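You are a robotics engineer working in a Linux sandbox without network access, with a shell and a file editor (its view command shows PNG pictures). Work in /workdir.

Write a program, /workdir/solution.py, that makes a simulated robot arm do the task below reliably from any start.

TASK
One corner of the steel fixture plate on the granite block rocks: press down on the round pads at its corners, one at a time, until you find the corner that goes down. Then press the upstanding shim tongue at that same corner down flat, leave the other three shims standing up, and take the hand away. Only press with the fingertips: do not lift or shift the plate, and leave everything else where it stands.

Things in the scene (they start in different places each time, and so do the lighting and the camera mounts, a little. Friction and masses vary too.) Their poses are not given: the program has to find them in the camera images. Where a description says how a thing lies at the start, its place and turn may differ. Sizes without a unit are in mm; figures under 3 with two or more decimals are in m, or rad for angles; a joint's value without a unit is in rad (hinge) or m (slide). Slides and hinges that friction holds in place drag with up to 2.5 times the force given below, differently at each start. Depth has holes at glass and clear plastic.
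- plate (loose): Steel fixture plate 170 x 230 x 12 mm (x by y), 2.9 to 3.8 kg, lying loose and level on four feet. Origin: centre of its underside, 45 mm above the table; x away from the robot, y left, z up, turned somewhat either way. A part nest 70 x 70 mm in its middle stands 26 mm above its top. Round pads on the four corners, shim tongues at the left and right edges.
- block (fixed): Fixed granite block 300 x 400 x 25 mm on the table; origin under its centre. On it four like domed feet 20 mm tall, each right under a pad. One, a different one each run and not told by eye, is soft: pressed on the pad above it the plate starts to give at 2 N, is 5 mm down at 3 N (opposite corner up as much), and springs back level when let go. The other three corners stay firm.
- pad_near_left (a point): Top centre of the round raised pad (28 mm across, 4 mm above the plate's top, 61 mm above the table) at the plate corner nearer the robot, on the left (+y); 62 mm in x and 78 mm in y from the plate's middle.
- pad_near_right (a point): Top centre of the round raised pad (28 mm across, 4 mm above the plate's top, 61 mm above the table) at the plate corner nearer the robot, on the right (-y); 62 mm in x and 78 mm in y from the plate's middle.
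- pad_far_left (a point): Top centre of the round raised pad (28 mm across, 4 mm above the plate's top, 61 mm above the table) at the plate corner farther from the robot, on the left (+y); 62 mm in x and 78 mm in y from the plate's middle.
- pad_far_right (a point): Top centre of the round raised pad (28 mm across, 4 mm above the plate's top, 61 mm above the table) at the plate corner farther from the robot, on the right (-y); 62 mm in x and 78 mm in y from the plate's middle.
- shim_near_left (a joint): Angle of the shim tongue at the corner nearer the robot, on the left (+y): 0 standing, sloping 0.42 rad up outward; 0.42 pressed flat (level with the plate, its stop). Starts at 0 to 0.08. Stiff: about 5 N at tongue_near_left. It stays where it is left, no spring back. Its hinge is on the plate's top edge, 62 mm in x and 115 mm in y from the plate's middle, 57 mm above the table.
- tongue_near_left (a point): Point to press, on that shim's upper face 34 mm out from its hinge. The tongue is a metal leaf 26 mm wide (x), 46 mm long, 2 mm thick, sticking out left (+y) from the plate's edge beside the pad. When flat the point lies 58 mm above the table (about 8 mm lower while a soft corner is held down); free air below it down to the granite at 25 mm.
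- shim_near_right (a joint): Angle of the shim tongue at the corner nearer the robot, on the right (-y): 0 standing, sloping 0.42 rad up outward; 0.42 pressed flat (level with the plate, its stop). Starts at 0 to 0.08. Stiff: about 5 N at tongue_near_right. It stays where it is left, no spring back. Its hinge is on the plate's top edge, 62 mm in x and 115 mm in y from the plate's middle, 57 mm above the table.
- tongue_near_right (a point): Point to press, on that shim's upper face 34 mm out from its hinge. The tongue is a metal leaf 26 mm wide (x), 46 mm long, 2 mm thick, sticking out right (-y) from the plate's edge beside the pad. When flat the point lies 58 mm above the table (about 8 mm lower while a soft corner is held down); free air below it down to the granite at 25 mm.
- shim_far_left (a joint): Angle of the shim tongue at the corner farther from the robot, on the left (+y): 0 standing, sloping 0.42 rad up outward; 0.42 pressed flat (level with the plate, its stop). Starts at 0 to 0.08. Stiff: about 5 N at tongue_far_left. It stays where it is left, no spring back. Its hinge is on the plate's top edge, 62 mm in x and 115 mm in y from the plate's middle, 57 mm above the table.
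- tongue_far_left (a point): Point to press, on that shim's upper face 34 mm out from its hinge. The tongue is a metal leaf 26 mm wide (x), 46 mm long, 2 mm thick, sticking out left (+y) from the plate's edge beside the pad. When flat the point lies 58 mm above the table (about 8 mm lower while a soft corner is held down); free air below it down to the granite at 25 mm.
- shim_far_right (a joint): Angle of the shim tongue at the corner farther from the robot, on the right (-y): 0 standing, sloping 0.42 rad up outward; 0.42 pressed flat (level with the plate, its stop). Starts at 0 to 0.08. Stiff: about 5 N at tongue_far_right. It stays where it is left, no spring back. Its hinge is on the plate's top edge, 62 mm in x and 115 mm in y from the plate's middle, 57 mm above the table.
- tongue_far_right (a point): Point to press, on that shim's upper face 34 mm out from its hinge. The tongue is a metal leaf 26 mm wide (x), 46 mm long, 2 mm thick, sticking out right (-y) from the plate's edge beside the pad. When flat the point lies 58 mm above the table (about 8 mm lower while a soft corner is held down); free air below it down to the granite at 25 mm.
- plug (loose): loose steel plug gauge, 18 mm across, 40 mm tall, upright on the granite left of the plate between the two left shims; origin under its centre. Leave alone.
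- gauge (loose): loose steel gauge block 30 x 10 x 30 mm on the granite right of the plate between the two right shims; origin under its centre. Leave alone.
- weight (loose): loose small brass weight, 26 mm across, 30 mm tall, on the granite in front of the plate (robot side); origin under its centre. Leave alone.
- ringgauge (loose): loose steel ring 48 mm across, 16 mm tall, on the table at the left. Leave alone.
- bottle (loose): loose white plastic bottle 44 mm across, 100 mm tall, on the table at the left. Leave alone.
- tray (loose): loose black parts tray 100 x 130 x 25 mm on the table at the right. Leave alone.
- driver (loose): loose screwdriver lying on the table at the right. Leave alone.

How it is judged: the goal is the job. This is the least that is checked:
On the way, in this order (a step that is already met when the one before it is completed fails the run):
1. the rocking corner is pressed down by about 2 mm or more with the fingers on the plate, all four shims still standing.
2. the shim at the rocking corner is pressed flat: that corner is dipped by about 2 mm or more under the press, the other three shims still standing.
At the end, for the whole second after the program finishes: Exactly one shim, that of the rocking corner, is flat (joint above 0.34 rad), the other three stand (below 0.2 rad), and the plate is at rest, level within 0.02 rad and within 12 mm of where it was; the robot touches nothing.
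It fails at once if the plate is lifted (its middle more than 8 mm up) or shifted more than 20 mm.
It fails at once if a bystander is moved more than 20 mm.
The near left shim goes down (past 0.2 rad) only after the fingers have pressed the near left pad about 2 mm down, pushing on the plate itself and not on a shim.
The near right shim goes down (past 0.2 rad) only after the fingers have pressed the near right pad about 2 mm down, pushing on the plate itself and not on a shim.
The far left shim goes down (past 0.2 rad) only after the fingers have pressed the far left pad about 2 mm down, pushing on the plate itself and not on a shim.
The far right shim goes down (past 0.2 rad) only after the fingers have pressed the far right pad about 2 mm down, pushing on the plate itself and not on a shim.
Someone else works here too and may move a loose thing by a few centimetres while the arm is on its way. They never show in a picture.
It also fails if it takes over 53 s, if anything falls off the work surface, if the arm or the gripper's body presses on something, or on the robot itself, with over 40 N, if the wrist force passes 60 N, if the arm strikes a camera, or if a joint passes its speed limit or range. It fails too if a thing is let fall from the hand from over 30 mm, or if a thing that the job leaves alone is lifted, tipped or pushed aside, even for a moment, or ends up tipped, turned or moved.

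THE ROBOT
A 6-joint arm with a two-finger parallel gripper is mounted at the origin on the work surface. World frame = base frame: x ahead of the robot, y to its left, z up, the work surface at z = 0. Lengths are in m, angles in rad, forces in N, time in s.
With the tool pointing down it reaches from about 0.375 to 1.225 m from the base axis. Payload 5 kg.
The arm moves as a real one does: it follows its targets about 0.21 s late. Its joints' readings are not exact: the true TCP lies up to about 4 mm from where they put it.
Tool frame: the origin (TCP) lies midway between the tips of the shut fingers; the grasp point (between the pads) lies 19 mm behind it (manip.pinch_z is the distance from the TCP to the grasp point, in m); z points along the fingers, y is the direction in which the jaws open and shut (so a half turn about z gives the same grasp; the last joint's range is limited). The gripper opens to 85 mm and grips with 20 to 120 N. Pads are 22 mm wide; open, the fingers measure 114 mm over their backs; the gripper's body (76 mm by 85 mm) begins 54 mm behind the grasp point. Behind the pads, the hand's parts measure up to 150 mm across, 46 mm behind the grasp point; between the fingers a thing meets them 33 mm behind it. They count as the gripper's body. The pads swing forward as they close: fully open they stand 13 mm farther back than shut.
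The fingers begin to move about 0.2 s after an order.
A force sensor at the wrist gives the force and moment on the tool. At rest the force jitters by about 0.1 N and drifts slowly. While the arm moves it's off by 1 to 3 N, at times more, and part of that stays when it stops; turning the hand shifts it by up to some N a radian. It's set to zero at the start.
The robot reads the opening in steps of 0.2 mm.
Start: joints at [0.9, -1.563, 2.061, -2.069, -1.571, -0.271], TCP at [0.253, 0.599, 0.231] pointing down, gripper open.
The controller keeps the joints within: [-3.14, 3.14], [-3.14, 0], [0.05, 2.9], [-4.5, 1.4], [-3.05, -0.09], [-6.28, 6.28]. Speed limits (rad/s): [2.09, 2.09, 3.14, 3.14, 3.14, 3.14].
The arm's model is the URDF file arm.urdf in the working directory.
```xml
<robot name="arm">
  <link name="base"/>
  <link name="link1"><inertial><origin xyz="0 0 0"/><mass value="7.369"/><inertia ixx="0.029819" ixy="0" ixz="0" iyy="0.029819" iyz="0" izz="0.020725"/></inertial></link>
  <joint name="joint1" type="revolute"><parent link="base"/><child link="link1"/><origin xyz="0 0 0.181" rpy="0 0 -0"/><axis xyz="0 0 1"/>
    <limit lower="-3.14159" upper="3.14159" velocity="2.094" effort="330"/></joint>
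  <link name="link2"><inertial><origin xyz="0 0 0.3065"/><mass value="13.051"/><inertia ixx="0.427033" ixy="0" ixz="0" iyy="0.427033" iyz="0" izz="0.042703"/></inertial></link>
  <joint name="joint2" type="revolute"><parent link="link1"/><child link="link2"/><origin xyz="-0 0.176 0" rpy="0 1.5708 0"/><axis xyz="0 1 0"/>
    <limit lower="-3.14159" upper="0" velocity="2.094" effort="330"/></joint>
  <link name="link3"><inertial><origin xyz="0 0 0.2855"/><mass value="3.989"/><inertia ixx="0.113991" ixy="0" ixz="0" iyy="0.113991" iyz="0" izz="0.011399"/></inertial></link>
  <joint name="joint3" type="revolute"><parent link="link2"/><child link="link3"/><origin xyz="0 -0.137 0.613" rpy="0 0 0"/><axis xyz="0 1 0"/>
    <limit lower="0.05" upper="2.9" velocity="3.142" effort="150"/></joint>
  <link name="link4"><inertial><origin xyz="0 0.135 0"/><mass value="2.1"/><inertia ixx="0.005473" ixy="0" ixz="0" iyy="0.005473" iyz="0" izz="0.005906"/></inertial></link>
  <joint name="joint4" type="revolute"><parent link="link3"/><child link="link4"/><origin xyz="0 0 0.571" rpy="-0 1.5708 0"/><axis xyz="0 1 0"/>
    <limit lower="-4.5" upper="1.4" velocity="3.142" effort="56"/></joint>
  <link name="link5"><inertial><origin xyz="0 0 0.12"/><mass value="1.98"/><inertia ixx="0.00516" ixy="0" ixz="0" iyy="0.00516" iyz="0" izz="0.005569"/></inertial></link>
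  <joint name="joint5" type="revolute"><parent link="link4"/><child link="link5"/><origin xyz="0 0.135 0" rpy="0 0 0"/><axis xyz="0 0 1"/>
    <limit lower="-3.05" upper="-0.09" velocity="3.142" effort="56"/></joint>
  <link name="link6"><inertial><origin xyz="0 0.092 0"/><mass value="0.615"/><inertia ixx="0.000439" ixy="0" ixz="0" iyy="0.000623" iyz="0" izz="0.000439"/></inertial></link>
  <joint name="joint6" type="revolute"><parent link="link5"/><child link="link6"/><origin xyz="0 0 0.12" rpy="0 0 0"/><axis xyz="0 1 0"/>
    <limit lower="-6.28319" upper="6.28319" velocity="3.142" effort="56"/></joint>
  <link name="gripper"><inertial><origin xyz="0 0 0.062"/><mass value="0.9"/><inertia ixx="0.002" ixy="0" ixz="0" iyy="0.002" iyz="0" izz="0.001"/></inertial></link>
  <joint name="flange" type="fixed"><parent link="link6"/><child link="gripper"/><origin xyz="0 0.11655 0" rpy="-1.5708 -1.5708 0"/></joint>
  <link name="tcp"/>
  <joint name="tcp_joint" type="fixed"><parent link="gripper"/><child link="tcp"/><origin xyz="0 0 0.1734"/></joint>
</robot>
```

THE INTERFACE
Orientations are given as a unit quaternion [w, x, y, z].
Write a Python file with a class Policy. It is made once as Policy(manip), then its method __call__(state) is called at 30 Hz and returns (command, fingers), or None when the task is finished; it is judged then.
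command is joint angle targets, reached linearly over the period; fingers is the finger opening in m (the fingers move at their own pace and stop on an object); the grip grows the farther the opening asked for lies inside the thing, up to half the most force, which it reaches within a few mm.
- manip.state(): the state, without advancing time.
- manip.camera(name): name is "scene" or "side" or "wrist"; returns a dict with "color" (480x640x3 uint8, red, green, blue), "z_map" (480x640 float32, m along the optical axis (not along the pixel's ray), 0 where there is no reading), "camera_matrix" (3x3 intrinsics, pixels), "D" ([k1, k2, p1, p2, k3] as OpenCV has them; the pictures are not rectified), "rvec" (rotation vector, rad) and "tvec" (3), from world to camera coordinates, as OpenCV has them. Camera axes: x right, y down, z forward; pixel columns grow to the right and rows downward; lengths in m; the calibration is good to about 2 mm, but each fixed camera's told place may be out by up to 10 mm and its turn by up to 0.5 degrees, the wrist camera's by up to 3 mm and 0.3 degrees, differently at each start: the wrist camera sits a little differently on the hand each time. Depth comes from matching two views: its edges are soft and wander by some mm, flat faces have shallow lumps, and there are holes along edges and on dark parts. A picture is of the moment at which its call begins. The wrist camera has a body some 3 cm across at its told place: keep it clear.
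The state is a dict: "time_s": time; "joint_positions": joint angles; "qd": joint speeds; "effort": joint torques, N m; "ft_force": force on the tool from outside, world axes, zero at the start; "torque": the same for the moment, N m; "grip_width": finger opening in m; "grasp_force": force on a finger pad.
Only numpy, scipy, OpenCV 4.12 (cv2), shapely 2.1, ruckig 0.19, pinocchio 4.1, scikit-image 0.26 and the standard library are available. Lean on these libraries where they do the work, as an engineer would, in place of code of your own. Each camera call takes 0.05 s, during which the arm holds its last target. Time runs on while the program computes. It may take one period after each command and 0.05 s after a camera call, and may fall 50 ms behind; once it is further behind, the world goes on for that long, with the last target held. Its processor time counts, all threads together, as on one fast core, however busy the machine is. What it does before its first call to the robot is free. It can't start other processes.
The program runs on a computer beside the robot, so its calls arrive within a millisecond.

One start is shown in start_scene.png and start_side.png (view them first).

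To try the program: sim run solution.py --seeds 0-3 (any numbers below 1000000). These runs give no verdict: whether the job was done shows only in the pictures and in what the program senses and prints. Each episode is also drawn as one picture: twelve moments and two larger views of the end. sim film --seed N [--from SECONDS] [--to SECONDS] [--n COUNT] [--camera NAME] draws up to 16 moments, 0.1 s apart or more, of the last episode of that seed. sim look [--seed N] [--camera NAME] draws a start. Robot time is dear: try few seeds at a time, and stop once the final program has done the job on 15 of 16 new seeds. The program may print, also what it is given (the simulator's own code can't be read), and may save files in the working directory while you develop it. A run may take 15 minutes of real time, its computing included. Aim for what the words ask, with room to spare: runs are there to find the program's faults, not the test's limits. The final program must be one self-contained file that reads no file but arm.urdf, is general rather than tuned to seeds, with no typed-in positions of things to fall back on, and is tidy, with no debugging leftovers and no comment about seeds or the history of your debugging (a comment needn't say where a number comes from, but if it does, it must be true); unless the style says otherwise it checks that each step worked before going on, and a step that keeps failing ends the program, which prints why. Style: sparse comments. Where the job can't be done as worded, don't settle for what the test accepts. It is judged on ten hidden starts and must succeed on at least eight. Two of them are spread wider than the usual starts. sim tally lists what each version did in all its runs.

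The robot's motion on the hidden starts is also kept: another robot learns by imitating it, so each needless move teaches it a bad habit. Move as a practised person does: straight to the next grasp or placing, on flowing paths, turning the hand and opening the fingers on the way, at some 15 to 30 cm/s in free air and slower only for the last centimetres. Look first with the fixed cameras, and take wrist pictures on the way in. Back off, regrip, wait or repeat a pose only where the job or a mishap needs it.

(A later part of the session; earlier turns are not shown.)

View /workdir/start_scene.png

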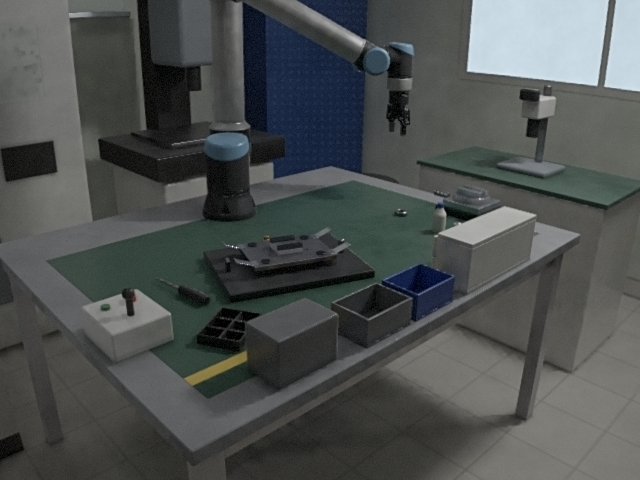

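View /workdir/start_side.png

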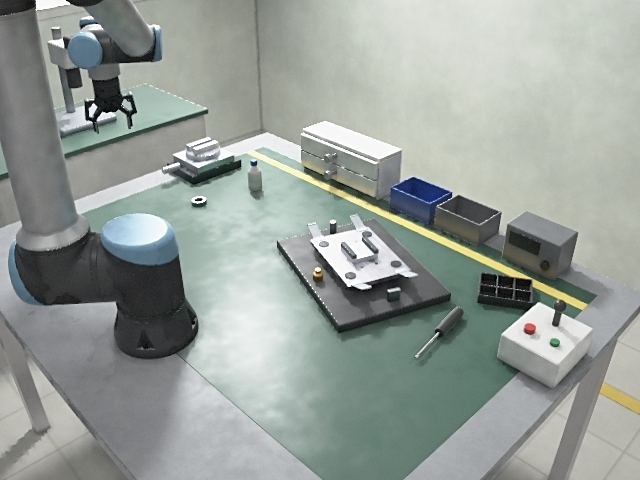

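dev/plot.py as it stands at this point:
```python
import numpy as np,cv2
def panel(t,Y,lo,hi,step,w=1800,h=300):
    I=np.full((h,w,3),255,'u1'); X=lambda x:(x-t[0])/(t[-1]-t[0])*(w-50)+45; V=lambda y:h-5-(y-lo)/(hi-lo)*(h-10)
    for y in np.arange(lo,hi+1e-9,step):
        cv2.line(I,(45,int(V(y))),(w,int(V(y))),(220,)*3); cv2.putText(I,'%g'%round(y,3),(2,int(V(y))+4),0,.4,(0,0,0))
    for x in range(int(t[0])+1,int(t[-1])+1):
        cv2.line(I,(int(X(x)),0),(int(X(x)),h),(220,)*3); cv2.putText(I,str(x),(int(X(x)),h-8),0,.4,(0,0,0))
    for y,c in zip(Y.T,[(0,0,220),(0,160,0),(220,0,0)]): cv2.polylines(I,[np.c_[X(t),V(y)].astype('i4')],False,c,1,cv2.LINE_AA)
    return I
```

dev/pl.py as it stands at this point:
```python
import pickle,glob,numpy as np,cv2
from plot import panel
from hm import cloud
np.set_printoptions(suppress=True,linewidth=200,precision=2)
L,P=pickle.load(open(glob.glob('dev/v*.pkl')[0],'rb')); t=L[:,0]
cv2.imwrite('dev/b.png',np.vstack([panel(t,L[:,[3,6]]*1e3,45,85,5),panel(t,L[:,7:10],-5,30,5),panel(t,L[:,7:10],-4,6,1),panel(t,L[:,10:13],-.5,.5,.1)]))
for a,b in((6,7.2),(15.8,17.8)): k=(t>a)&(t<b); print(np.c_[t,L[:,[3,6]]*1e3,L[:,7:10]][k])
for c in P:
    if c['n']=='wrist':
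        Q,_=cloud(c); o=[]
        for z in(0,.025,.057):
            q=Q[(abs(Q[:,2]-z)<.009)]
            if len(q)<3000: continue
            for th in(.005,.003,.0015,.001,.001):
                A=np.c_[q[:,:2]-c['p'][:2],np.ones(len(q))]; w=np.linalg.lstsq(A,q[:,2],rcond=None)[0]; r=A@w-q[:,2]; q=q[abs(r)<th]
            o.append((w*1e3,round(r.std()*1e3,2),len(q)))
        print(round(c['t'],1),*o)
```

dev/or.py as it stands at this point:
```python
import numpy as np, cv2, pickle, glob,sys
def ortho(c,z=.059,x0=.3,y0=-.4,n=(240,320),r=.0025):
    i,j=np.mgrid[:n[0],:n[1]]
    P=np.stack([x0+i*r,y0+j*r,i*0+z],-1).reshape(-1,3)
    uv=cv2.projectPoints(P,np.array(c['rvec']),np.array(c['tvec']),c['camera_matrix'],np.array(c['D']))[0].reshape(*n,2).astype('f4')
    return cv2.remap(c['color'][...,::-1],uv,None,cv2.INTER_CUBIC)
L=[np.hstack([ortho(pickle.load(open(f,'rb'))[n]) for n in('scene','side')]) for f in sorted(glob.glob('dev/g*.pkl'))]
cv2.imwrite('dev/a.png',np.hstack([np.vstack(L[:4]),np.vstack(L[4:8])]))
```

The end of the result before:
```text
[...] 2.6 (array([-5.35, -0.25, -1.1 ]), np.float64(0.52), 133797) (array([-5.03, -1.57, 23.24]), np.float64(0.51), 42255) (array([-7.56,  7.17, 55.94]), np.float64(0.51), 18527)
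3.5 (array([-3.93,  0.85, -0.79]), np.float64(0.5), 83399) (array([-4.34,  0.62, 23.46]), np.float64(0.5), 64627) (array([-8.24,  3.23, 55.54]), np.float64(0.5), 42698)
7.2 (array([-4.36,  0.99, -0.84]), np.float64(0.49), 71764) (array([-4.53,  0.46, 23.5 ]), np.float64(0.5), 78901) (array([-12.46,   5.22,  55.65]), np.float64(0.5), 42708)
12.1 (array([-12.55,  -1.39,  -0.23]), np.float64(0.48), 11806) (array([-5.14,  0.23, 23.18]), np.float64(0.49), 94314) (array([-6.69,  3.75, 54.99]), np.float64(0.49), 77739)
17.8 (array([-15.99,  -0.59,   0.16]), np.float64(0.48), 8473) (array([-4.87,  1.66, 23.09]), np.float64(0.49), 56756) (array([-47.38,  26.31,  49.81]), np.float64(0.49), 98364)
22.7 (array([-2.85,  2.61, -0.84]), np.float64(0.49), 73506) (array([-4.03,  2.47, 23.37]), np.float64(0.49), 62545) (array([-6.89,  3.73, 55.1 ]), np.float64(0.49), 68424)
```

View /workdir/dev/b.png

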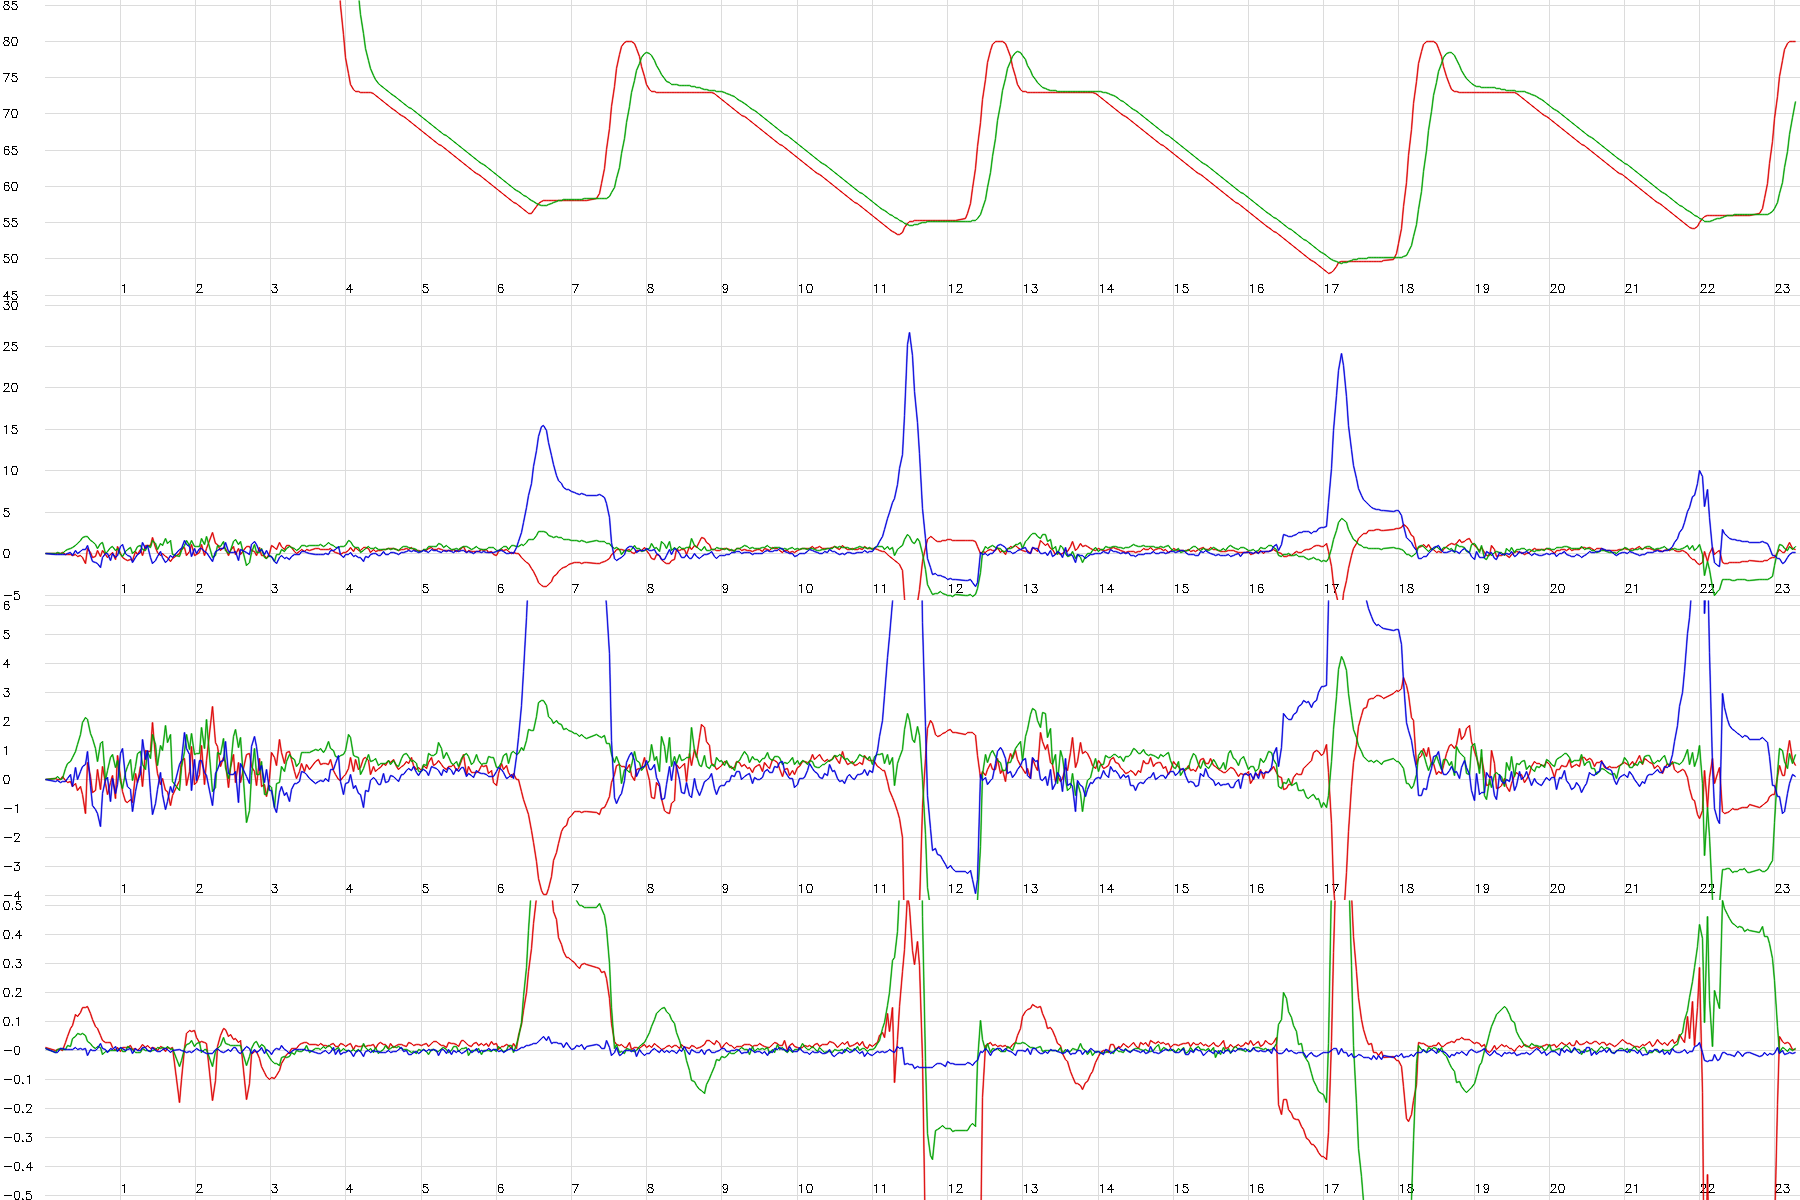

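```bash
cd /workdir; cat > solution.py <<'E'
"""Find the rocking corner of the fixture plate by pressing its pads, then press that shim flat."""
from collections import deque

import cv2
import numpy as np
import pinocchio as pin
import ruckig

cv2.setNumThreads(1)

DT = 1 / 30
CAMERA_TIME = 0.05

# Pad centres in the plate frame, in the order they are tried.
PADS = {
    "far left": np.array([0.062, 0.078]),
    "near left": np.array([-0.062, 0.078]),
    "near right": np.array([-0.062, -0.078]),
    "far right": np.array([0.062, -0.078]),
}
PAD_Z = 0.061
PAD_RADIUS = 0.014
PAD_RISE = 0.004
HINGE_Y = 0.115
TONGUE_ARM = 0.034
TONGUE_SLOPE = 0.42
TONGUE_RISE = TONGUE_ARM * np.sin(TONGUE_SLOPE)
TONGUE_DIP = 0.008
FLAT_BELOW_DIPPED_PAD = 0.006

HOP_HEIGHT = 0.026
LOOK_HEIGHT = 0.11
LIFT_SPEED = 0.17
FOLD_SPEED = 0.022
TOUCH_SPEED = 0.006
SEAT_SPEED = 0.004
LEAN = 0.1  # keeps the fingertips' outer edge the lowest point on the tongue

PAD_FORCE = 5.0
SEAT_FORCE = 4.0
BUMP_FORCE = 10.0
TONGUE_FORCE_LIMIT = 22.0
ROCKING_DIP = 0.0028
FLAT_SLOPE = 0.05
TRIES = 3


class Failure(Exception):
    pass


def rot2(angle):
    c, s = np.cos(angle), np.sin(angle)
    return np.array([[c, -s], [s, c]])


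class Picture:
    def __init__(self, shot):
        self.gray = cv2.cvtColor(shot["color"], cv2.COLOR_RGB2GRAY)
        self.depth = shot["z_map"]
        self.K = np.asarray(shot["camera_matrix"], float)
        self.D = np.asarray(shot["D"], float)
        self.R = cv2.Rodrigues(np.asarray(shot["rvec"], float))[0]
        self.eye = -self.R.T @ np.ravel(shot["tvec"])

    def points(self, u, v):
        """World points of those pixels that have depth."""
        z = self.depth[v, u]
        rays = cv2.undistortPoints(np.c_[u, v].astype(np.float32)[:, None], self.K, self.D)[:, 0]
        return (np.c_[rays * z[:, None], z] @ self.R + self.eye)[z > 0]

    def cloud(self):
        v, u = np.mgrid[:self.depth.shape[0]:4, :self.depth.shape[1]:4]
        return self.points(u.ravel(), v.ravel())

    def pad_scores(self, origin, size, cell):
        """Correlation with a dark pad-sized disc over a grid at pad height, and the grid's pixels."""
        to_camera = np.c_[self.R[:, :2] * cell, self.R @ (np.r_[origin, PAD_Z] - self.eye)]
        pixels, _ = cv2.initUndistortRectifyMap(
            self.K, self.D, np.linalg.inv(to_camera), np.eye(3), size, cv2.CV_32FC2)
        top = cv2.remap(self.gray, pixels, None, cv2.INTER_LINEAR, borderMode=cv2.BORDER_REPLICATE)
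        top = np.log(top.astype(np.float32) + 10)

        n = round(1.45 * PAD_RADIUS / cell)
        radius = np.hypot(*np.mgrid[-n:n + 1, -n:n + 1])
        window = (radius <= n) / np.sum(radius <= n)
        disc = np.clip(radius - PAD_RADIUS / cell, -1, 1)
        disc -= np.sum(disc * window)
        disc /= np.sqrt(np.sum(disc ** 2 * window))
        variance = cv2.filter2D(top ** 2, -1, window) - cv2.filter2D(top, -1, window) ** 2
        return cv2.filter2D(top, -1, disc * window) / np.sqrt(np.abs(variance) + 0.03 ** 2), pixels

    def find_pad_pattern(self):
        """Best match of the four pads in the space before the robot: score, centre, yaw."""
        origin, cell, rim = np.array([0.2, -0.6]), 0.003, 35
        scores, _ = self.pad_scores(origin, (260, 400), cell)
        rows, cols = scores.shape
        matches = []
        for yaw in np.arange(-1.3, 1.3, 0.02):
            steps = np.rint(np.array(list(PADS.values())) @ rot2(yaw).T / cell).astype(int)
            total = sum(scores[rim + y:rows - rim + y, rim + x:cols - rim + x] for x, y in steps)
            _, score, _, at = cv2.minMaxLoc(total)
            matches.append((score / 4, origin + (np.array(at) + rim) * cell, yaw))
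        return max(matches, key=lambda match: match[0])

    def find_pad(self, guess):
        """Top centre of a pad in full view near the guess, or None."""
        cell, half, reach = 0.001, 78, 56
        origin = guess - half * cell
        scores, pixels = self.pad_scores(origin, (2 * half + 1,) * 2, cell)
        y, x = np.indices(scores.shape)
        seen = np.all((pixels >= 0) & (pixels < np.array(self.depth.shape[::-1]) - 1), axis=2)
        allowed = seen & (np.hypot(x - half, y - half) < reach)
        _, score, _, (px, py) = cv2.minMaxLoc(np.where(allowed, scores, 0))
        if score < 0.75:
            return None
        distance = np.hypot(x - px, y - py) * cell
        if not seen[distance < PAD_RADIUS].all():
            return None
        middle = distance < 0.6 * PAD_RADIUS
        face = self.points(*np.rint(pixels[middle]).astype(int).T)
        if len(face) < 20 or abs(np.median(face[:, 2]) - PAD_Z) > 0.012:
            return None
        weights = np.maximum(scores[middle] - 0.85 * score, 0)
        centre = origin + cell * np.average(np.c_[x[middle], y[middle]], axis=0, weights=weights)
        ray = np.r_[centre, PAD_Z] - self.eye
        return self.eye + ray * (np.median(face[:, 2]) - self.eye[2]) / ray[2]


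class Plate:
    """The plate's estimated pose, first from the fixed cameras, then from the wrist camera."""

    def __init__(self, pictures):
        views = [(*picture.find_pad_pattern(), picture.eye) for picture in pictures]
        best_score, best_centre, best_yaw, _ = max(views, key=lambda view: view[0])
        if best_score < 0.55:
            raise Failure("the fixed cameras do not show the plate's four pads")
        weights, centres, yaws = [], [], []
        for _, centre, yaw, eye in views:
            if np.linalg.norm(centre - best_centre) < 0.08 and abs(yaw - best_yaw) < 0.12:
                ray = np.r_[centre, PAD_Z] - eye
                # A camera is least sure along its line of sight.
                weights.append(np.eye(2) - np.outer(ray[:2], ray[:2]) / (ray @ ray))
                centres.append(weights[-1] @ centre)
                yaws.append(yaw)
        self.centre = np.linalg.solve(sum(weights), sum(centres))
        self.yaw = np.mean(yaws)
        self.pad_z = PAD_Z

    def to_world(self, xy):
        return self.centre + rot2(self.yaw) @ xy

    def refine(self, picture):
        """Update the pose from the pads in a wrist picture; returns how many were used."""
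        found = [(pad, picture.find_pad(self.to_world(pad))) for pad in PADS.values()]
        found = [pair for pair in found if pair[1] is not None]
        if not found:
            return 0
        model, seen = map(np.array, zip(*found))
        yaw = self.yaw
        if len(found) > 1:
            m = (model - model.mean(axis=0)).T @ seen[:, :2]
            yaw = np.arctan2(m[0, 1] - m[1, 0], np.trace(m))
        centres = seen[:, :2] - model @ rot2(yaw).T
        if np.ptp(centres, axis=0).max() > 0.006:
            return 0
        self.centre, self.yaw, self.pad_z = centres.mean(axis=0), yaw, seen[:, 2].mean()
        return len(found)

    def survey(self, picture):
        """Depth points in the plate frame, and the plane z = ax + by + c of the plate's top."""
        cloud = picture.cloud()
        points = np.c_[(cloud[:, :2] - self.centre) @ rot2(self.yaw), cloud[:, 2] - self.pad_z + PAD_RISE]
        x, y, z = np.abs(points).T
        off_pads = np.linalg.norm(np.c_[x, y] - PADS["far left"], axis=1) > PAD_RADIUS + 0.008
        bare = points[(x < 0.078) & (y < 0.097) & (np.maximum(x, y) > 0.045) & off_pads & (z < 0.012)]
        if len(bare) < 200:
            raise Failure("the wrist camera has lost sight of the plate")
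        design = np.c_[bare[:, :2], np.ones(len(bare))]
        keep = np.ones(len(bare), bool)
        for _ in range(4):
            plane = np.linalg.lstsq(design[keep], bare[keep, 2], rcond=None)[0]
            error = np.abs(design @ plane - bare[:, 2])
            keep = error <= 3 * np.median(error)
        return points, plane

    def dip(self, picture, pad):
        """How far this pad's corner lies below the plate's middle."""
        _, plane = self.survey(picture)
        return -plane[:2] @ pad

    def tongue_slope(self, picture, pad):
        """Upward slope of the tongue beside this pad, against the plate."""
        points, plane = self.survey(picture)
        out = points[:, 1] * np.sign(pad[1]) - HINGE_Y
        rise = points[:, 2] - points[:, :2] @ plane[:2] - plane[2] - 0.001
        leaf = (np.abs(points[:, 0] - pad[0]) < 0.007) & (np.abs(out - 0.028) < 0.008) & (np.abs(rise) < 0.02)
        if leaf.sum() < 10:
            raise Failure("the wrist camera does not show the pressed tongue")
        return np.median(np.arctan2(rise[leaf], out[leaf]))


class Glide:
    """Jerk-limited motion of some coordinates, whose goal may change at any time."""

    def __init__(self, position, speed, acceleration, jerk):
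        self.planner = ruckig.Ruckig(len(position))
        self.limits = speed, acceleration, jerk
        self.hold(position)

    def hold(self, position):
        self.position = np.array(position, float)
        self.velocity = self.acceleration = np.zeros(len(position))
        self.trajectory, self.time = None, 0.0

    def plan(self, goal, speed=None, end_velocity=None):
        n = len(self.position)
        job, trajectory = ruckig.InputParameter(n), ruckig.Trajectory(n)
        job.current_position, job.current_velocity, job.current_acceleration, job.target_position = (
            np.round(v, 7).tolist() for v in (self.position, self.velocity, self.acceleration, goal))
        job.max_velocity, job.max_acceleration, job.max_jerk = self.limits
        if speed is not None:
            job.max_velocity = [speed] * n
        if end_velocity is not None:
            job.target_velocity = [end_velocity] * n
        job.synchronization = ruckig.Synchronization.Phase
        try:
            self.planner.calculate(job, trajectory)
        except ruckig.RuckigError:
            job.synchronization = ruckig.Synchronization.No
            self.planner.calculate(job, trajectory)
        return trajectory

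    def go(self, goal, speed=None, end_velocity=None):
        """Head for the goal; given an end velocity, carry on past it at that rate."""
        self.trajectory, self.time = self.plan(goal, speed, end_velocity), 0.0

    @property
    def time_left(self):
        return 0.0 if self.trajectory is None else max(self.trajectory.duration - self.time, 0.0)

    def advance(self, dt):
        if self.trajectory is not None:
            self.time += dt
            self.position, self.velocity, self.acceleration = map(np.array, self.trajectory.at_time(self.time))
        return self.position


class Arm:
    def __init__(self):
        self.model = pin.buildModelFromUrdf("arm.urdf")
        self.data = self.model.createData()
        self.tcp = self.model.getFrameId("tcp")

    def pose(self, q):
        pin.framesForwardKinematics(self.model, self.data, np.asarray(q, float))
        return self.data.oMf[self.tcp].copy()

    def solve(self, goal, q):
        for _ in range(10):
            error = pin.log6(self.pose(q).actInv(goal)).vector
            if np.linalg.norm(error) < 1e-6:
                if np.all((q > self.model.lowerPositionLimit) & (q < self.model.upperPositionLimit)):
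                    return q
                break
            q = q + np.linalg.solve(pin.computeFrameJacobian(self.model, self.data, q, self.tcp), error)
        raise Failure("the plate is out of reach")


class Policy:
    def __init__(self, manip):
        self.manip = manip
        self.arm = Arm()
        self.q = np.array(manip.state()["joint_positions"], float)
        start = self.arm.pose(self.q)
        self.tcp = start.translation
        yaw = np.arctan2(start.rotation[1, 0], start.rotation[0, 0])
        # The hand's x, y, yaw and lean move together; its height moves on its own.
        self.across = Glide([*self.tcp[:2], yaw, 0.0], [0.23, 0.23, 1.0, 0.5], [0.8, 0.8, 3, 2], [5, 5, 20, 15])
        self.height = Glide(self.tcp[2:], [LIFT_SPEED], [0.6], [5])
        self.forces = deque(maxlen=12)
        self.catch_up = 0.0
        self.plate = None
        self.steps = self.job()

    def __call__(self, state):
        self.tcp = self.arm.pose(state["joint_positions"]).translation
        self.forces.append(state["ft_force"][2])
        try:
            next(self.steps)
            dt, self.catch_up = DT + self.catch_up, 0.0
            x, y, yaw, lean = self.across.advance(dt)
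            goal = pin.SE3(pin.rpy.rpyToMatrix(np.pi, lean, yaw), np.r_[x, y, self.height.advance(dt)])
            self.q = self.arm.solve(goal, self.q)
        except StopIteration:
            return None
        except Failure as failure:
            print(f"Stopped: {failure}.")
            return None
        return self.q, 0.0

    def job(self):
        self.locate_plate()
        try:
            yield from self.fly_in(PADS["far left"])
            name, dipped_z = yield from self.find_rocking_corner()
            yield from self.flatten_shim(PADS[name], dipped_z - FLAT_BELOW_DIPPED_PAD)
        except Failure:
            yield from self.withdraw()
            raise
        print(f"Done: the {name} corner rocks and its shim is flat.")

    def locate_plate(self):
        self.plate = Plate([Picture(self.manip.camera(name)) for name in ("side", "scene")])

    def wrist_picture(self):
        # The target is held during the call: make that time up half before and half after it.
        self.catch_up = CAMERA_TIME / 2
        yield
        self.catch_up = CAMERA_TIME / 2
        return Picture(self.manip.camera("wrist"))

    def over_pad(self, pad):
        return np.r_[self.plate.to_world(pad), self.plate.yaw + np.pi / 2, 0.0]

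    def over_tongue(self, pad, rise):
        """Hand placing that puts the fingertips' outer edge on the press point, `rise` above flat."""
        side = np.sign(pad[1])
        out = np.sqrt(TONGUE_ARM ** 2 - np.clip(rise, 0, TONGUE_RISE) ** 2) - TIP_HALF_WIDTH
        return np.r_[self.plate.to_world([pad[0], side * (HINGE_Y + out)]), self.plate.yaw + np.pi / 2, side * LEAN]

    def fly_in(self, pad):
        """Swoop towards the first pad, correcting the aim from wrist pictures on the way."""
        for _ in range(TRIES):
            cruise = self.height.position
            self.across.go(self.over_pad(pad))
            sinking = False
            for distance in (0.13, 0.015):
                while np.linalg.norm(self.tcp[:2] - self.plate.to_world(pad)) > distance:
                    if not sinking and self.across.time_left < 0.75:
                        self.height.go([PAD_Z + HOP_HEIGHT], speed=0.12)
                        sinking = True
                    yield
                pads_seen = self.plate.refine((yield from self.wrist_picture()))
                self.across.go(self.over_pad(pad))
            if pads_seen < 2:
                while self.across.time_left > 0.1:
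                    yield
                pads_seen = self.plate.refine((yield from self.wrist_picture()))
            if pads_seen >= 2:
                return
            self.height.go(cruise)
            yield from self.come_to_rest()
            self.locate_plate()
        raise Failure("the wrist camera does not find the pads")

    def come_down(self, placing, z, speed):
        """Arc over to the placing and sink through z at the given speed; returns the force's zero."""
        zero = self.free_force
        clear_z = max(self.plate.pad_z + HOP_HEIGHT, z + 0.01)
        if self.height.position[0] < clear_z:
            self.height.go([clear_z])
            while self.height.position[0] < self.plate.pad_z + 0.002:
                yield
        self.across.go(placing)
        while self.across.time_left > max(self.height.plan([z], end_velocity=-speed).duration - 0.1, 0):
            yield
        self.height.go([z], end_velocity=-speed)
        while self.tcp[2] > z and self.forces[-1] < zero + BUMP_FORCE:
            yield
        self.free_force = np.median(self.forces)

    def stop_pressing(self):
        # The target runs ahead of the arm, so pull it back to where the arm is.
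        self.height.hold(self.tcp[2:])

    def press_pad(self, pad, margin):
        """Press until the pad resists; returns the height reached and the corner's dip."""
        yield from self.come_down(self.over_pad(pad), self.plate.pad_z + margin, TOUCH_SPEED)
        while self.forces[-1] < self.free_force + PAD_FORCE:
            if self.tcp[2] < self.plate.pad_z - 0.013:
                raise Failure("the fingers meet no pad")
            yield
        z = self.tcp[2]
        self.stop_pressing()
        return z, self.plate.dip((yield from self.wrist_picture()), pad)

    def find_rocking_corner(self):
        margin = 0.005
        for _ in range(TRIES):
            for name, pad in PADS.items():
                z, dip = yield from self.press_pad(pad, margin)
                if dip > ROCKING_DIP:
                    return name, z
                if abs(z - self.plate.pad_z) < margin:
                    self.plate.pad_z, margin = z, 0.003
        raise Failure("no corner goes down")

    def press_tongue(self, pad, flat_z, seat_force):
        """Follow the tongue down its arc until the force rises above the hinge's drag."""
        standing_z = flat_z + TONGUE_DIP + TONGUE_RISE
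        yield from self.come_down(self.over_tongue(pad, TONGUE_RISE), standing_z + 0.004, FOLD_SPEED)
        seating_z = flat_z + 0.003
        self.height.go([seating_z], speed=FOLD_SPEED, end_velocity=-SEAT_SPEED)
        limit = self.free_force + TONGUE_FORCE_LIMIT
        seating = False
        while self.forces[-1] < limit and self.tcp[2] > flat_z - 0.004:
            if not seating and self.tcp[2] < seating_z:
                limit, seating = min(limit, np.median(self.forces) + seat_force), True
            self.across.go(self.over_tongue(pad, self.height.position[0] - flat_z))
            yield
        self.stop_pressing()

    def flatten_shim(self, pad, flat_z):
        flat_z += TIP_HALF_WIDTH * np.sin(LEAN)
        for attempt in range(TRIES):
            yield from self.press_tongue(pad, flat_z - 0.001 * attempt, SEAT_FORCE + 2 * attempt)
            yield from self.withdraw()
            if self.plate.tongue_slope((yield from self.wrist_picture()), pad) < FLAT_SLOPE:
                return
        raise Failure("the shim does not go flat")

    def withdraw(self):
        self.height.go([max(self.plate.pad_z + LOOK_HEIGHT, self.height.position[0])])
        yield from self.come_to_rest()

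    def come_to_rest(self):
        while self.height.time_left or self.across.time_left or abs(self.tcp[2] - self.height.position[0]) > 0.003:
            yield
E
sed -i 's/^HOP_HEIGHT = 0.026/TIP_HALF_WIDTH = 0.011\nHOP_HEIGHT = 0.026/; s/^LOOK_HEIGHT = 0.11/LOOK_HEIGHT = 0.1/; s/^        self.catch_up = 0.0/        self.free_force = 0.0\n&/; /^        zero = self.free_force/d; s/< zero + BUMP/< self.free_force + BUMP/; s/; returns the force.s zero\./, re-zeroing the force./' solution.py
cat > dev/tail.py <<'E'

import pickle as _pk
_P=Policy
_now=[0]
def _wrap(cls,n,fmt):
    f=getattr(cls,n)
    def g(s,*a):
        r=f(s,*a); print('%.2f'%_now[0],n,fmt(s,r)); return r
    setattr(cls,n,g)
_pose=lambda s,r:'%s c=%s yaw=%.3f z=%.1f'%(r,(s.centre*1e3).round(1),s.yaw,s.pad_z*1e3)
_wrap(Plate,'__init__',_pose);_wrap(Plate,'refine',_pose)
_wrap(Plate,'dip',lambda s,r:'%.2f at z %.1f'%(r*1e3,_now[1]*1e3));_wrap(Plate,'tongue_slope',lambda s,r:'%.3f'%r)
class _M:
    def __init__(s,m): s.m=m; s.pics=[]
    def state(s): return s.m.state()
    def camera(s,n):
        c=s.m.camera(n); c['n']=n; c['t']=_now[0]; s.pics.append(c); return c
class Policy(_P):
    def __init__(s,m): super().__init__(_M(m)); s.log=[]
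    def __call__(s,st):
        _now[:]=[st['time_s'],s.tcp[2]]
        r=super().__call__(st)
        s.log.append(np.r_[st['time_s'],s.across.position[:2],s.height.position,s.tcp,st['ft_force'],st['torque']])
        if r is None:
            s.manip.camera('side'); f='dev/r%d.pkl'%int(abs(s.manip.pics[0]['tvec'][0])*1e6); print(f)
            _pk.dump((np.array(s.log),s.manip.pics,vars(s.plate)),open(f,'wb'))
        return r
E
cat > dev/off.py <<'E'
import sys,pickle,glob,time; sys.path.insert(0,'.')
from solution import *
for f in sorted(glob.glob('dev/g*.pkl')):
    c=pickle.load(open(f,'rb')); t=time.time(); P=[Picture(c[n]) for n in('side','scene')]; p=Plate(P); print(p.centre,p.yaw,time.time()-t,[round(x.find_pad_pattern()[0],2) for x in P])
L,C=pickle.load(open('dev/v394131.pkl','rb')); p=Plate([Picture(c) for c in C[:2]]); print(vars(p))
W=[Picture(c) for c in C if c['n']=='wrist']
for w in W[:4]: t=time.time(); print(p.refine(w),vars(p),time.time()-t)
for w,n in zip(W[4:],['near left','far left','far right','near right']): t=time.time(); print(p.dip(w,PADS[n]),time.time()-t)
print(p.tongue_slope(W[3],PADS['near left']))
E
python3 dev/off.py
```

```text
[ 0.55257786 -0.13426665] -0.3399999999999992 0.12778759002685547 [0.79, 0.82]
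[0.52101656 0.11403967] -0.049999999999998934 0.12991738319396973 [0.88, 0.77]
[0.50842949 0.08029076] 0.07000000000000117 0.10495209693908691 [0.87, 0.61]
[ 0.5285311  -0.02306233] 0.26000000000000134 0.09224867820739746 [0.9, 0.82]
[0.53145685 0.16613991] 0.13000000000000123 0.11162209510803223 [0.84, 0.75]
[ 0.50414377 -0.12802107] -0.4699999999999993 0.10927915573120117 [0.85, 0.72]
[0.50200004 0.00571841] -0.039999999999998925 0.10623407363891602 [0.84, 0.75]
[ 0.4927681  -0.03594487] 0.12000000000000122 0.11995363235473633 [0.83, 0.73]
{'centre': array([ 0.4927681 , -0.03594487]), 'yaw': np.float64(0.12000000000000122), 'pad_z': 0.061}
0 {'centre': array([ 0.4927681 , -0.03594487]), 'yaw': np.float64(0.12000000000000122), 'pad_z': 0.061} 0.036832571029663086
1 {'centre': array([ 0.48699456, -0.02804597]), 'yaw': np.float64(0.12000000000000122), 'pad_z': np.float64(0.05833957113286109)} 0.05438232421875
1 {'centre': array([ 0.48745815, -0.02907525]), 'yaw': np.float64(0.12000000000000122), 'pad_z': np.float64(0.05789947525857331)} 0.0382077693939209
1 {'centre': array([ 0.48916255, -0.0290225 ]), 'yaw': np.float64(0.12000000000000122), 'pad_z': np.float64(0.059425630020056436)} 0.03832364082336426
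-0.0004748204803951247 0.01024007797241211
0.0002288543736281705 0.0070803165435791016
0.0053141690962414615 0.008011102676391602
-6.51360819804228e-05 0.0069122314453125
0.39784082872950555
```

```bash
cd /workdir; cat > dev/pl.py <<'E'
import pickle,sys,numpy as np,cv2
from plot import panel
o=[];im=[]
for f in sys.argv[1:]:
    L,P,_=pickle.load(open(f,'rb')); t=L[:,0]; v=np.linalg.norm(np.gradient(L[:,4:7],t,axis=0),axis=1)
    o+=[panel(t,L[:,[3,6]]*1e3,40,100,10,h=220),panel(t,L[:,7:10],-10,30,5,h=260),panel(t,v[:,None],0,.4,.1,h=120)]
    W=[c['color'][...,::-1] for c in P if c['n']=='wrist']; im.append(np.hstack([W[0],W[1],W[-2],W[-1]]))
cv2.imwrite('dev/b.png',np.vstack(o)); cv2.imwrite('dev/a.png',cv2.resize(np.vstack(im),None,fx=.6,fy=.6,interpolation=cv2.INTER_AREA))
E
cat solution.py dev/tail.py > dev/t.py; sim run dev/t.py --seeds 0-1; python3 dev/pl.py $(ls -t dev/r*.pkl | head -2)
```

View /workdir/dev/b.png

View /workdir/dev/a.png

```text
seed 0: ran (12.42 s)
  peaks (forces smoothed over 0.04 s; joint_speed as a share of its limit): {'wrist_N': 15.11, 'joint_speed': 0.26}
  printed:
    0.00 __init__ None c=[ 504.1 -128. ] yaw=-0.470 z=61.0
    3.07 refine 2 c=[ 511.5 -130.5] yaw=-0.443 z=59.2
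    3.58 refine 2 c=[ 512.8 -131.3] yaw=-0.442 z=59.6
    6.37 dip 5.53 at z 54.3
    11.02 tongue_slope 0.004
    Done: the far left corner rocks and its shim is flat.
    dev/r407032.pkl
seed 1: ran (17.9 s)
  peaks (forces smoothed over 0.04 s; joint_speed as a share of its limit): {'wrist_N': 22.7, 'joint_speed': 0.25}
  printed:
    0.00 __init__ None c=[492.8 -35.9] yaw=0.120 z=61.0
    2.47 refine 1 c=[489.5 -28.6] yaw=0.120 z=59.6
    2.92 refine 2 c=[490.4 -29. ] yaw=0.125 z=59.2
    4.83 dip 0.37 at z 59.0
    6.78 dip -0.43 at z 59.4
    9.00 dip 0.13 at z 59.2
    11.88 dip 5.41 at z 54.3
    16.50 tongue_slope 0.002
    Done: the far right corner rocks and its shim is flat.
    dev/r394131.pkl
seed 0 drawn, picture: /workdir/pics/film_12_0.png
seed 1 drawn, picture: /workdir/pics/film_12_1.png
2 run
```

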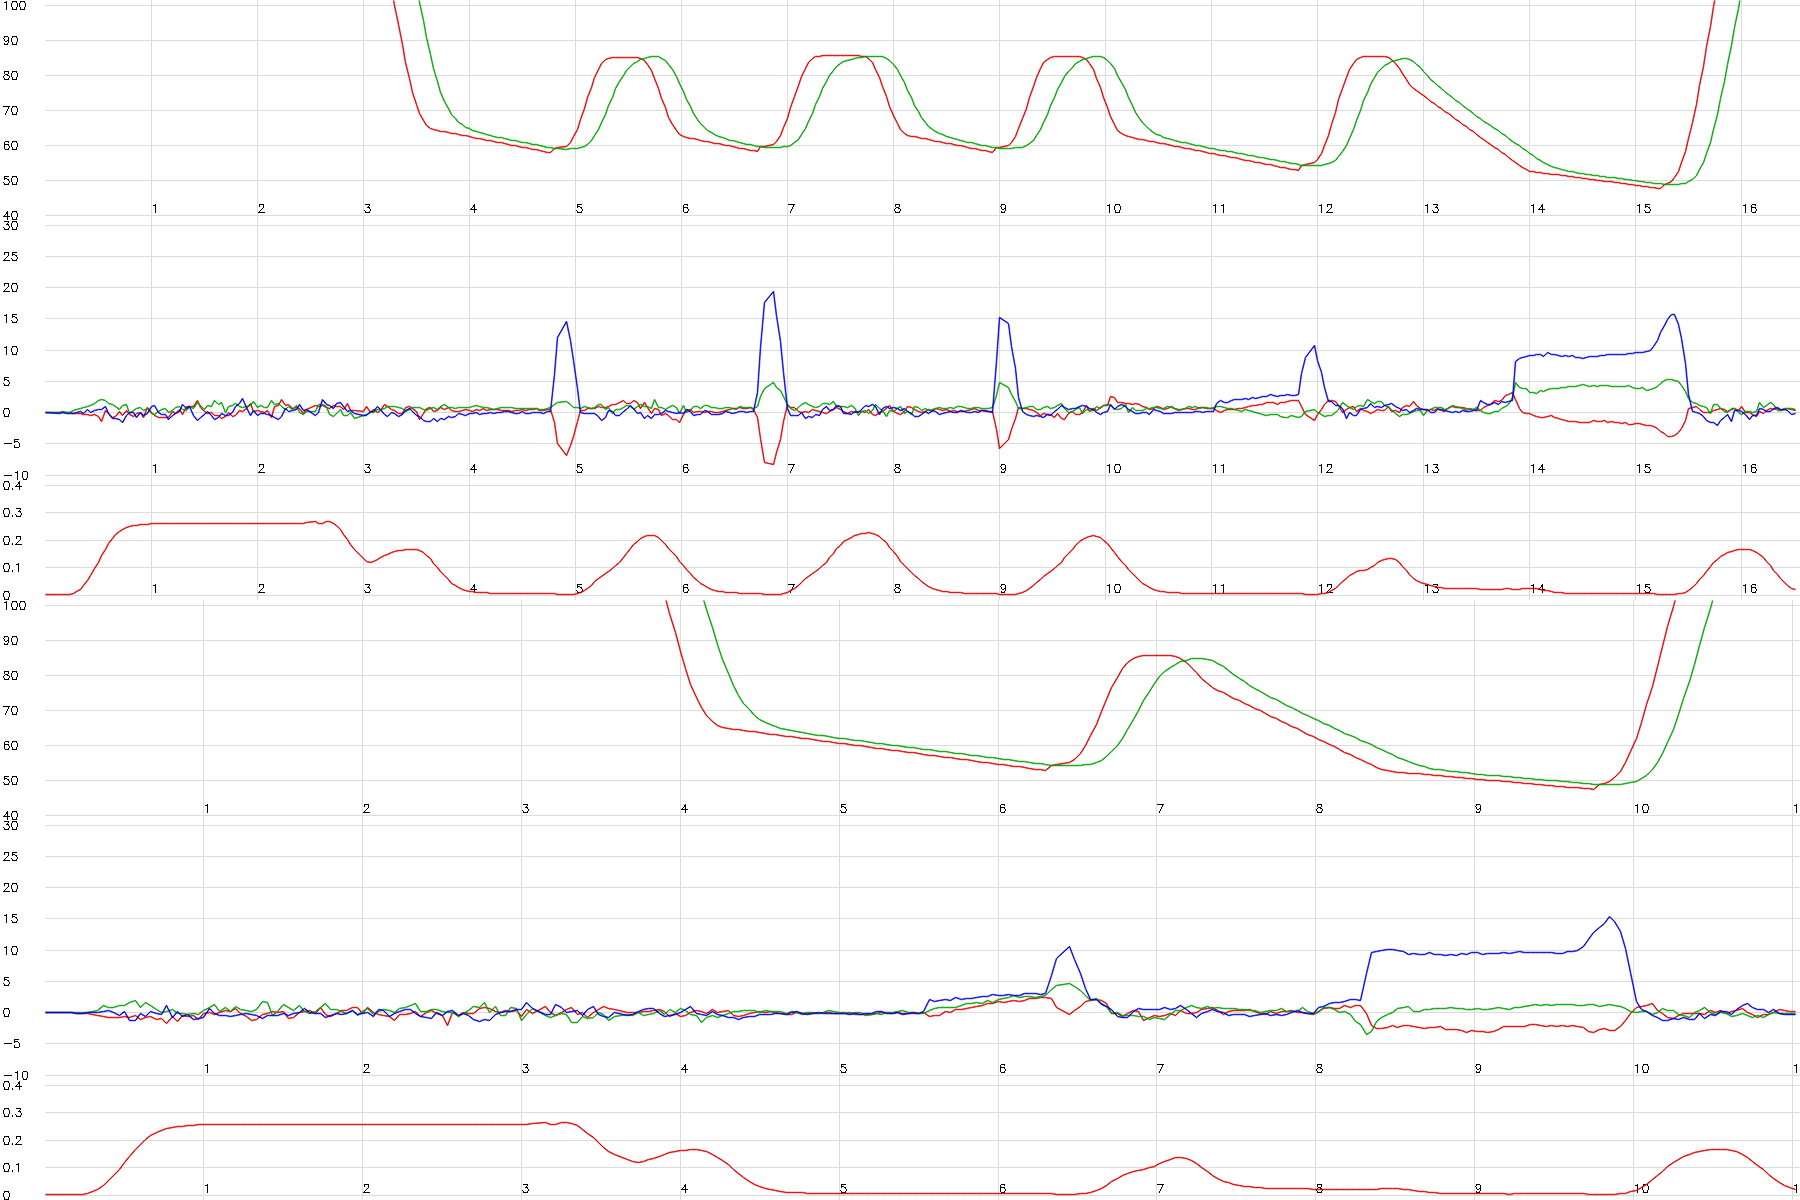

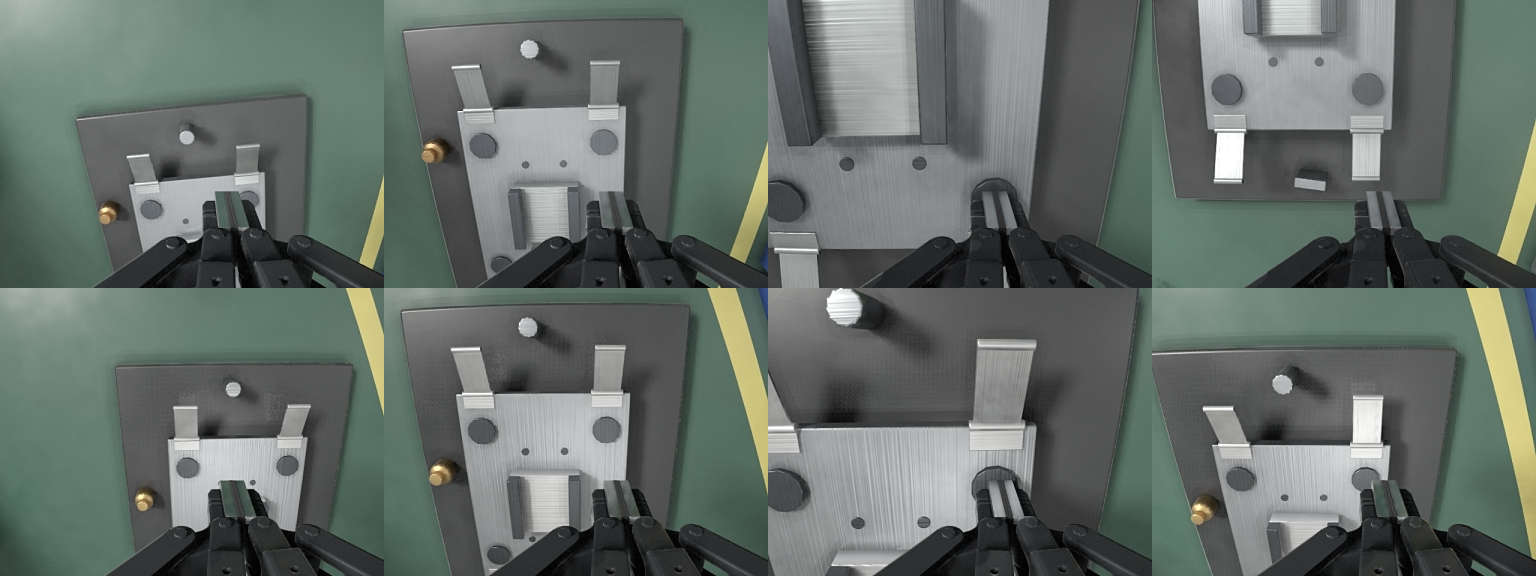

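View /workdir/pics/film_12_1.png

```bash
cd /workdir; cat > dev/chk.py <<'E'
import sys,pickle,copy; sys.path.insert(0,'.')
from solution import *
np.set_printoptions(precision=2,suppress=True)
rows=[]
for f in sys.argv[1:]:
    L,C,v=pickle.load(open(f,'rb')); p=Plate.__new__(Plate); vars(p).update(v)
    W=[Picture(c) for c in C if c['n']=='wrist']
    sc=[W[1].pad_scores(p.to_world(x)-.04,(81,81),.001)[0][30:50,30:50].max() for x in list(PADS.values())[:2]]
    e=copy.copy(p); n=e.refine(W[-1]); sl={}
    for k,x in PADS.items():
        try: sl[k]=round(float(p.tongue_slope(W[-1],x)),3)
        except Failure: pass
    print(f,'fixed',np.array([Picture(c).find_pad_pattern()[0] for c in C[:2]]),'wrist',np.array(sc),'shift',n,(e.centre-p.centre)*1e3,'%.3f'%(e.yaw-p.yaw),'tilt %.3f'%np.hypot(*p.survey(W[-1])[1][:2]),sl)
    def crop(c):
        u,w=cv2.projectPoints(np.r_[p.centre,.05][None],np.array(c['rvec']),np.array(c['tvec']),c['camera_matrix'],np.array(c['D']))[0].ravel().astype(int)
        return cv2.resize(c['color'][w-60:w+60,u-80:u+80,::-1],(400,300),interpolation=cv2.INTER_CUBIC)
    ww=[cv2.resize(c['color'][...,::-1],(400,300),interpolation=cv2.INTER_AREA) for c in C if c['n']=='wrist']
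    rows.append(np.hstack([crop(C[0]),crop(C[-1]),ww[-2],ww[-1]]))
cv2.imwrite('dev/a.png',np.vstack(rows))
E
python3 dev/chk.py dev/r*.pkl
```

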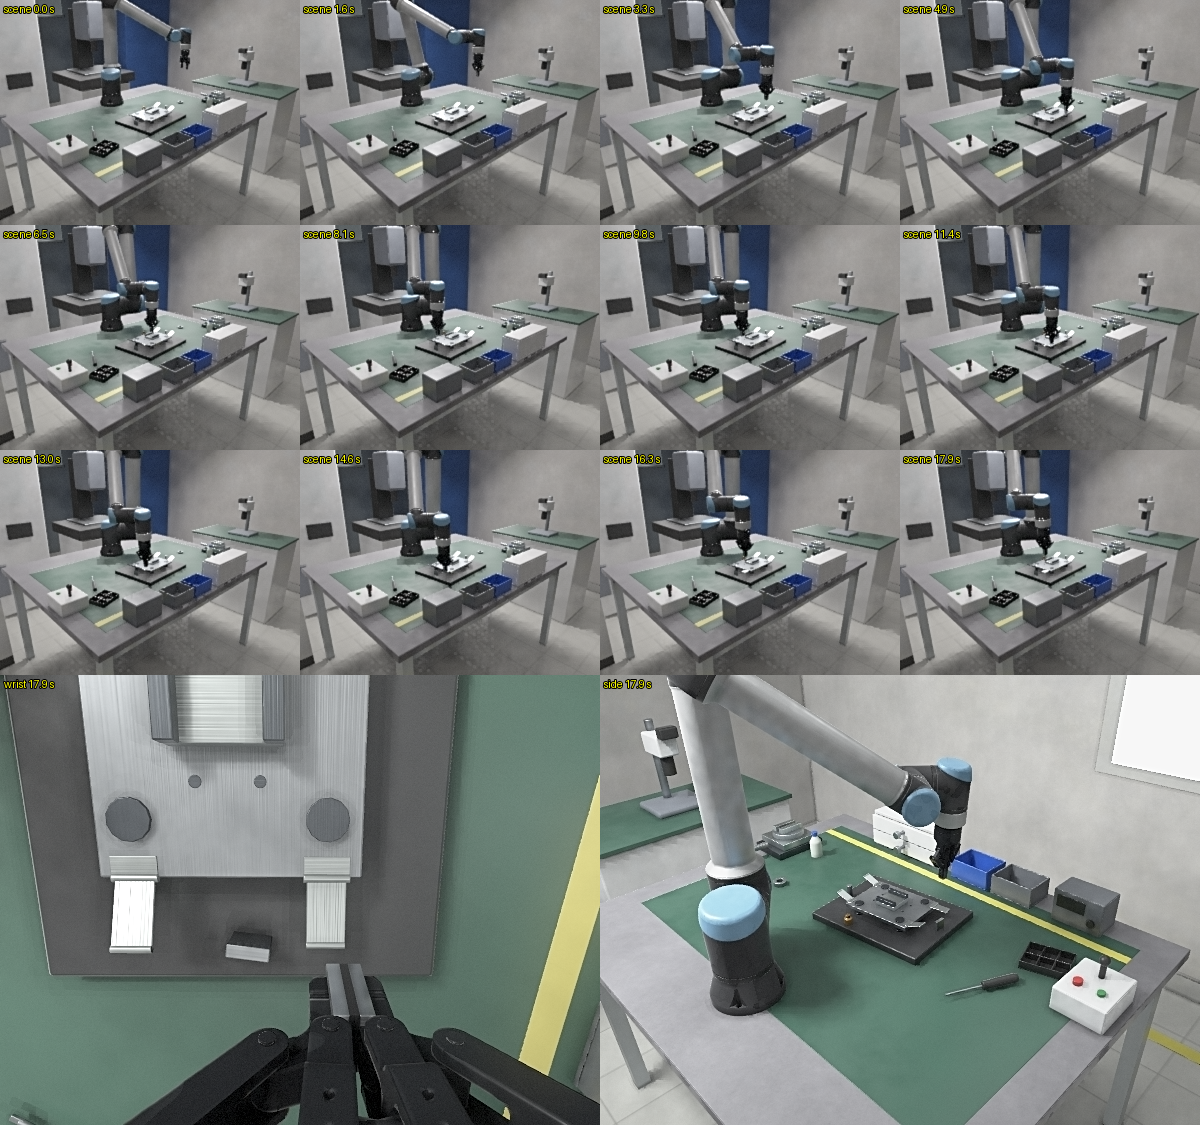

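```text
dev/r394131.pkl fixed [0.83 0.74] wrist [0.93 0.89] shift 2 [ 0.77 -0.84] -0.005 tilt 0.009 {'near right': 0.357, 'far right': 0.002}
dev/r407032.pkl fixed [0.85 0.72] wrist [0.94 0.92] shift 1 [1.65 0.84] 0.000 tilt 0.011 {'far left': 0.004, 'near left': 0.405}
```

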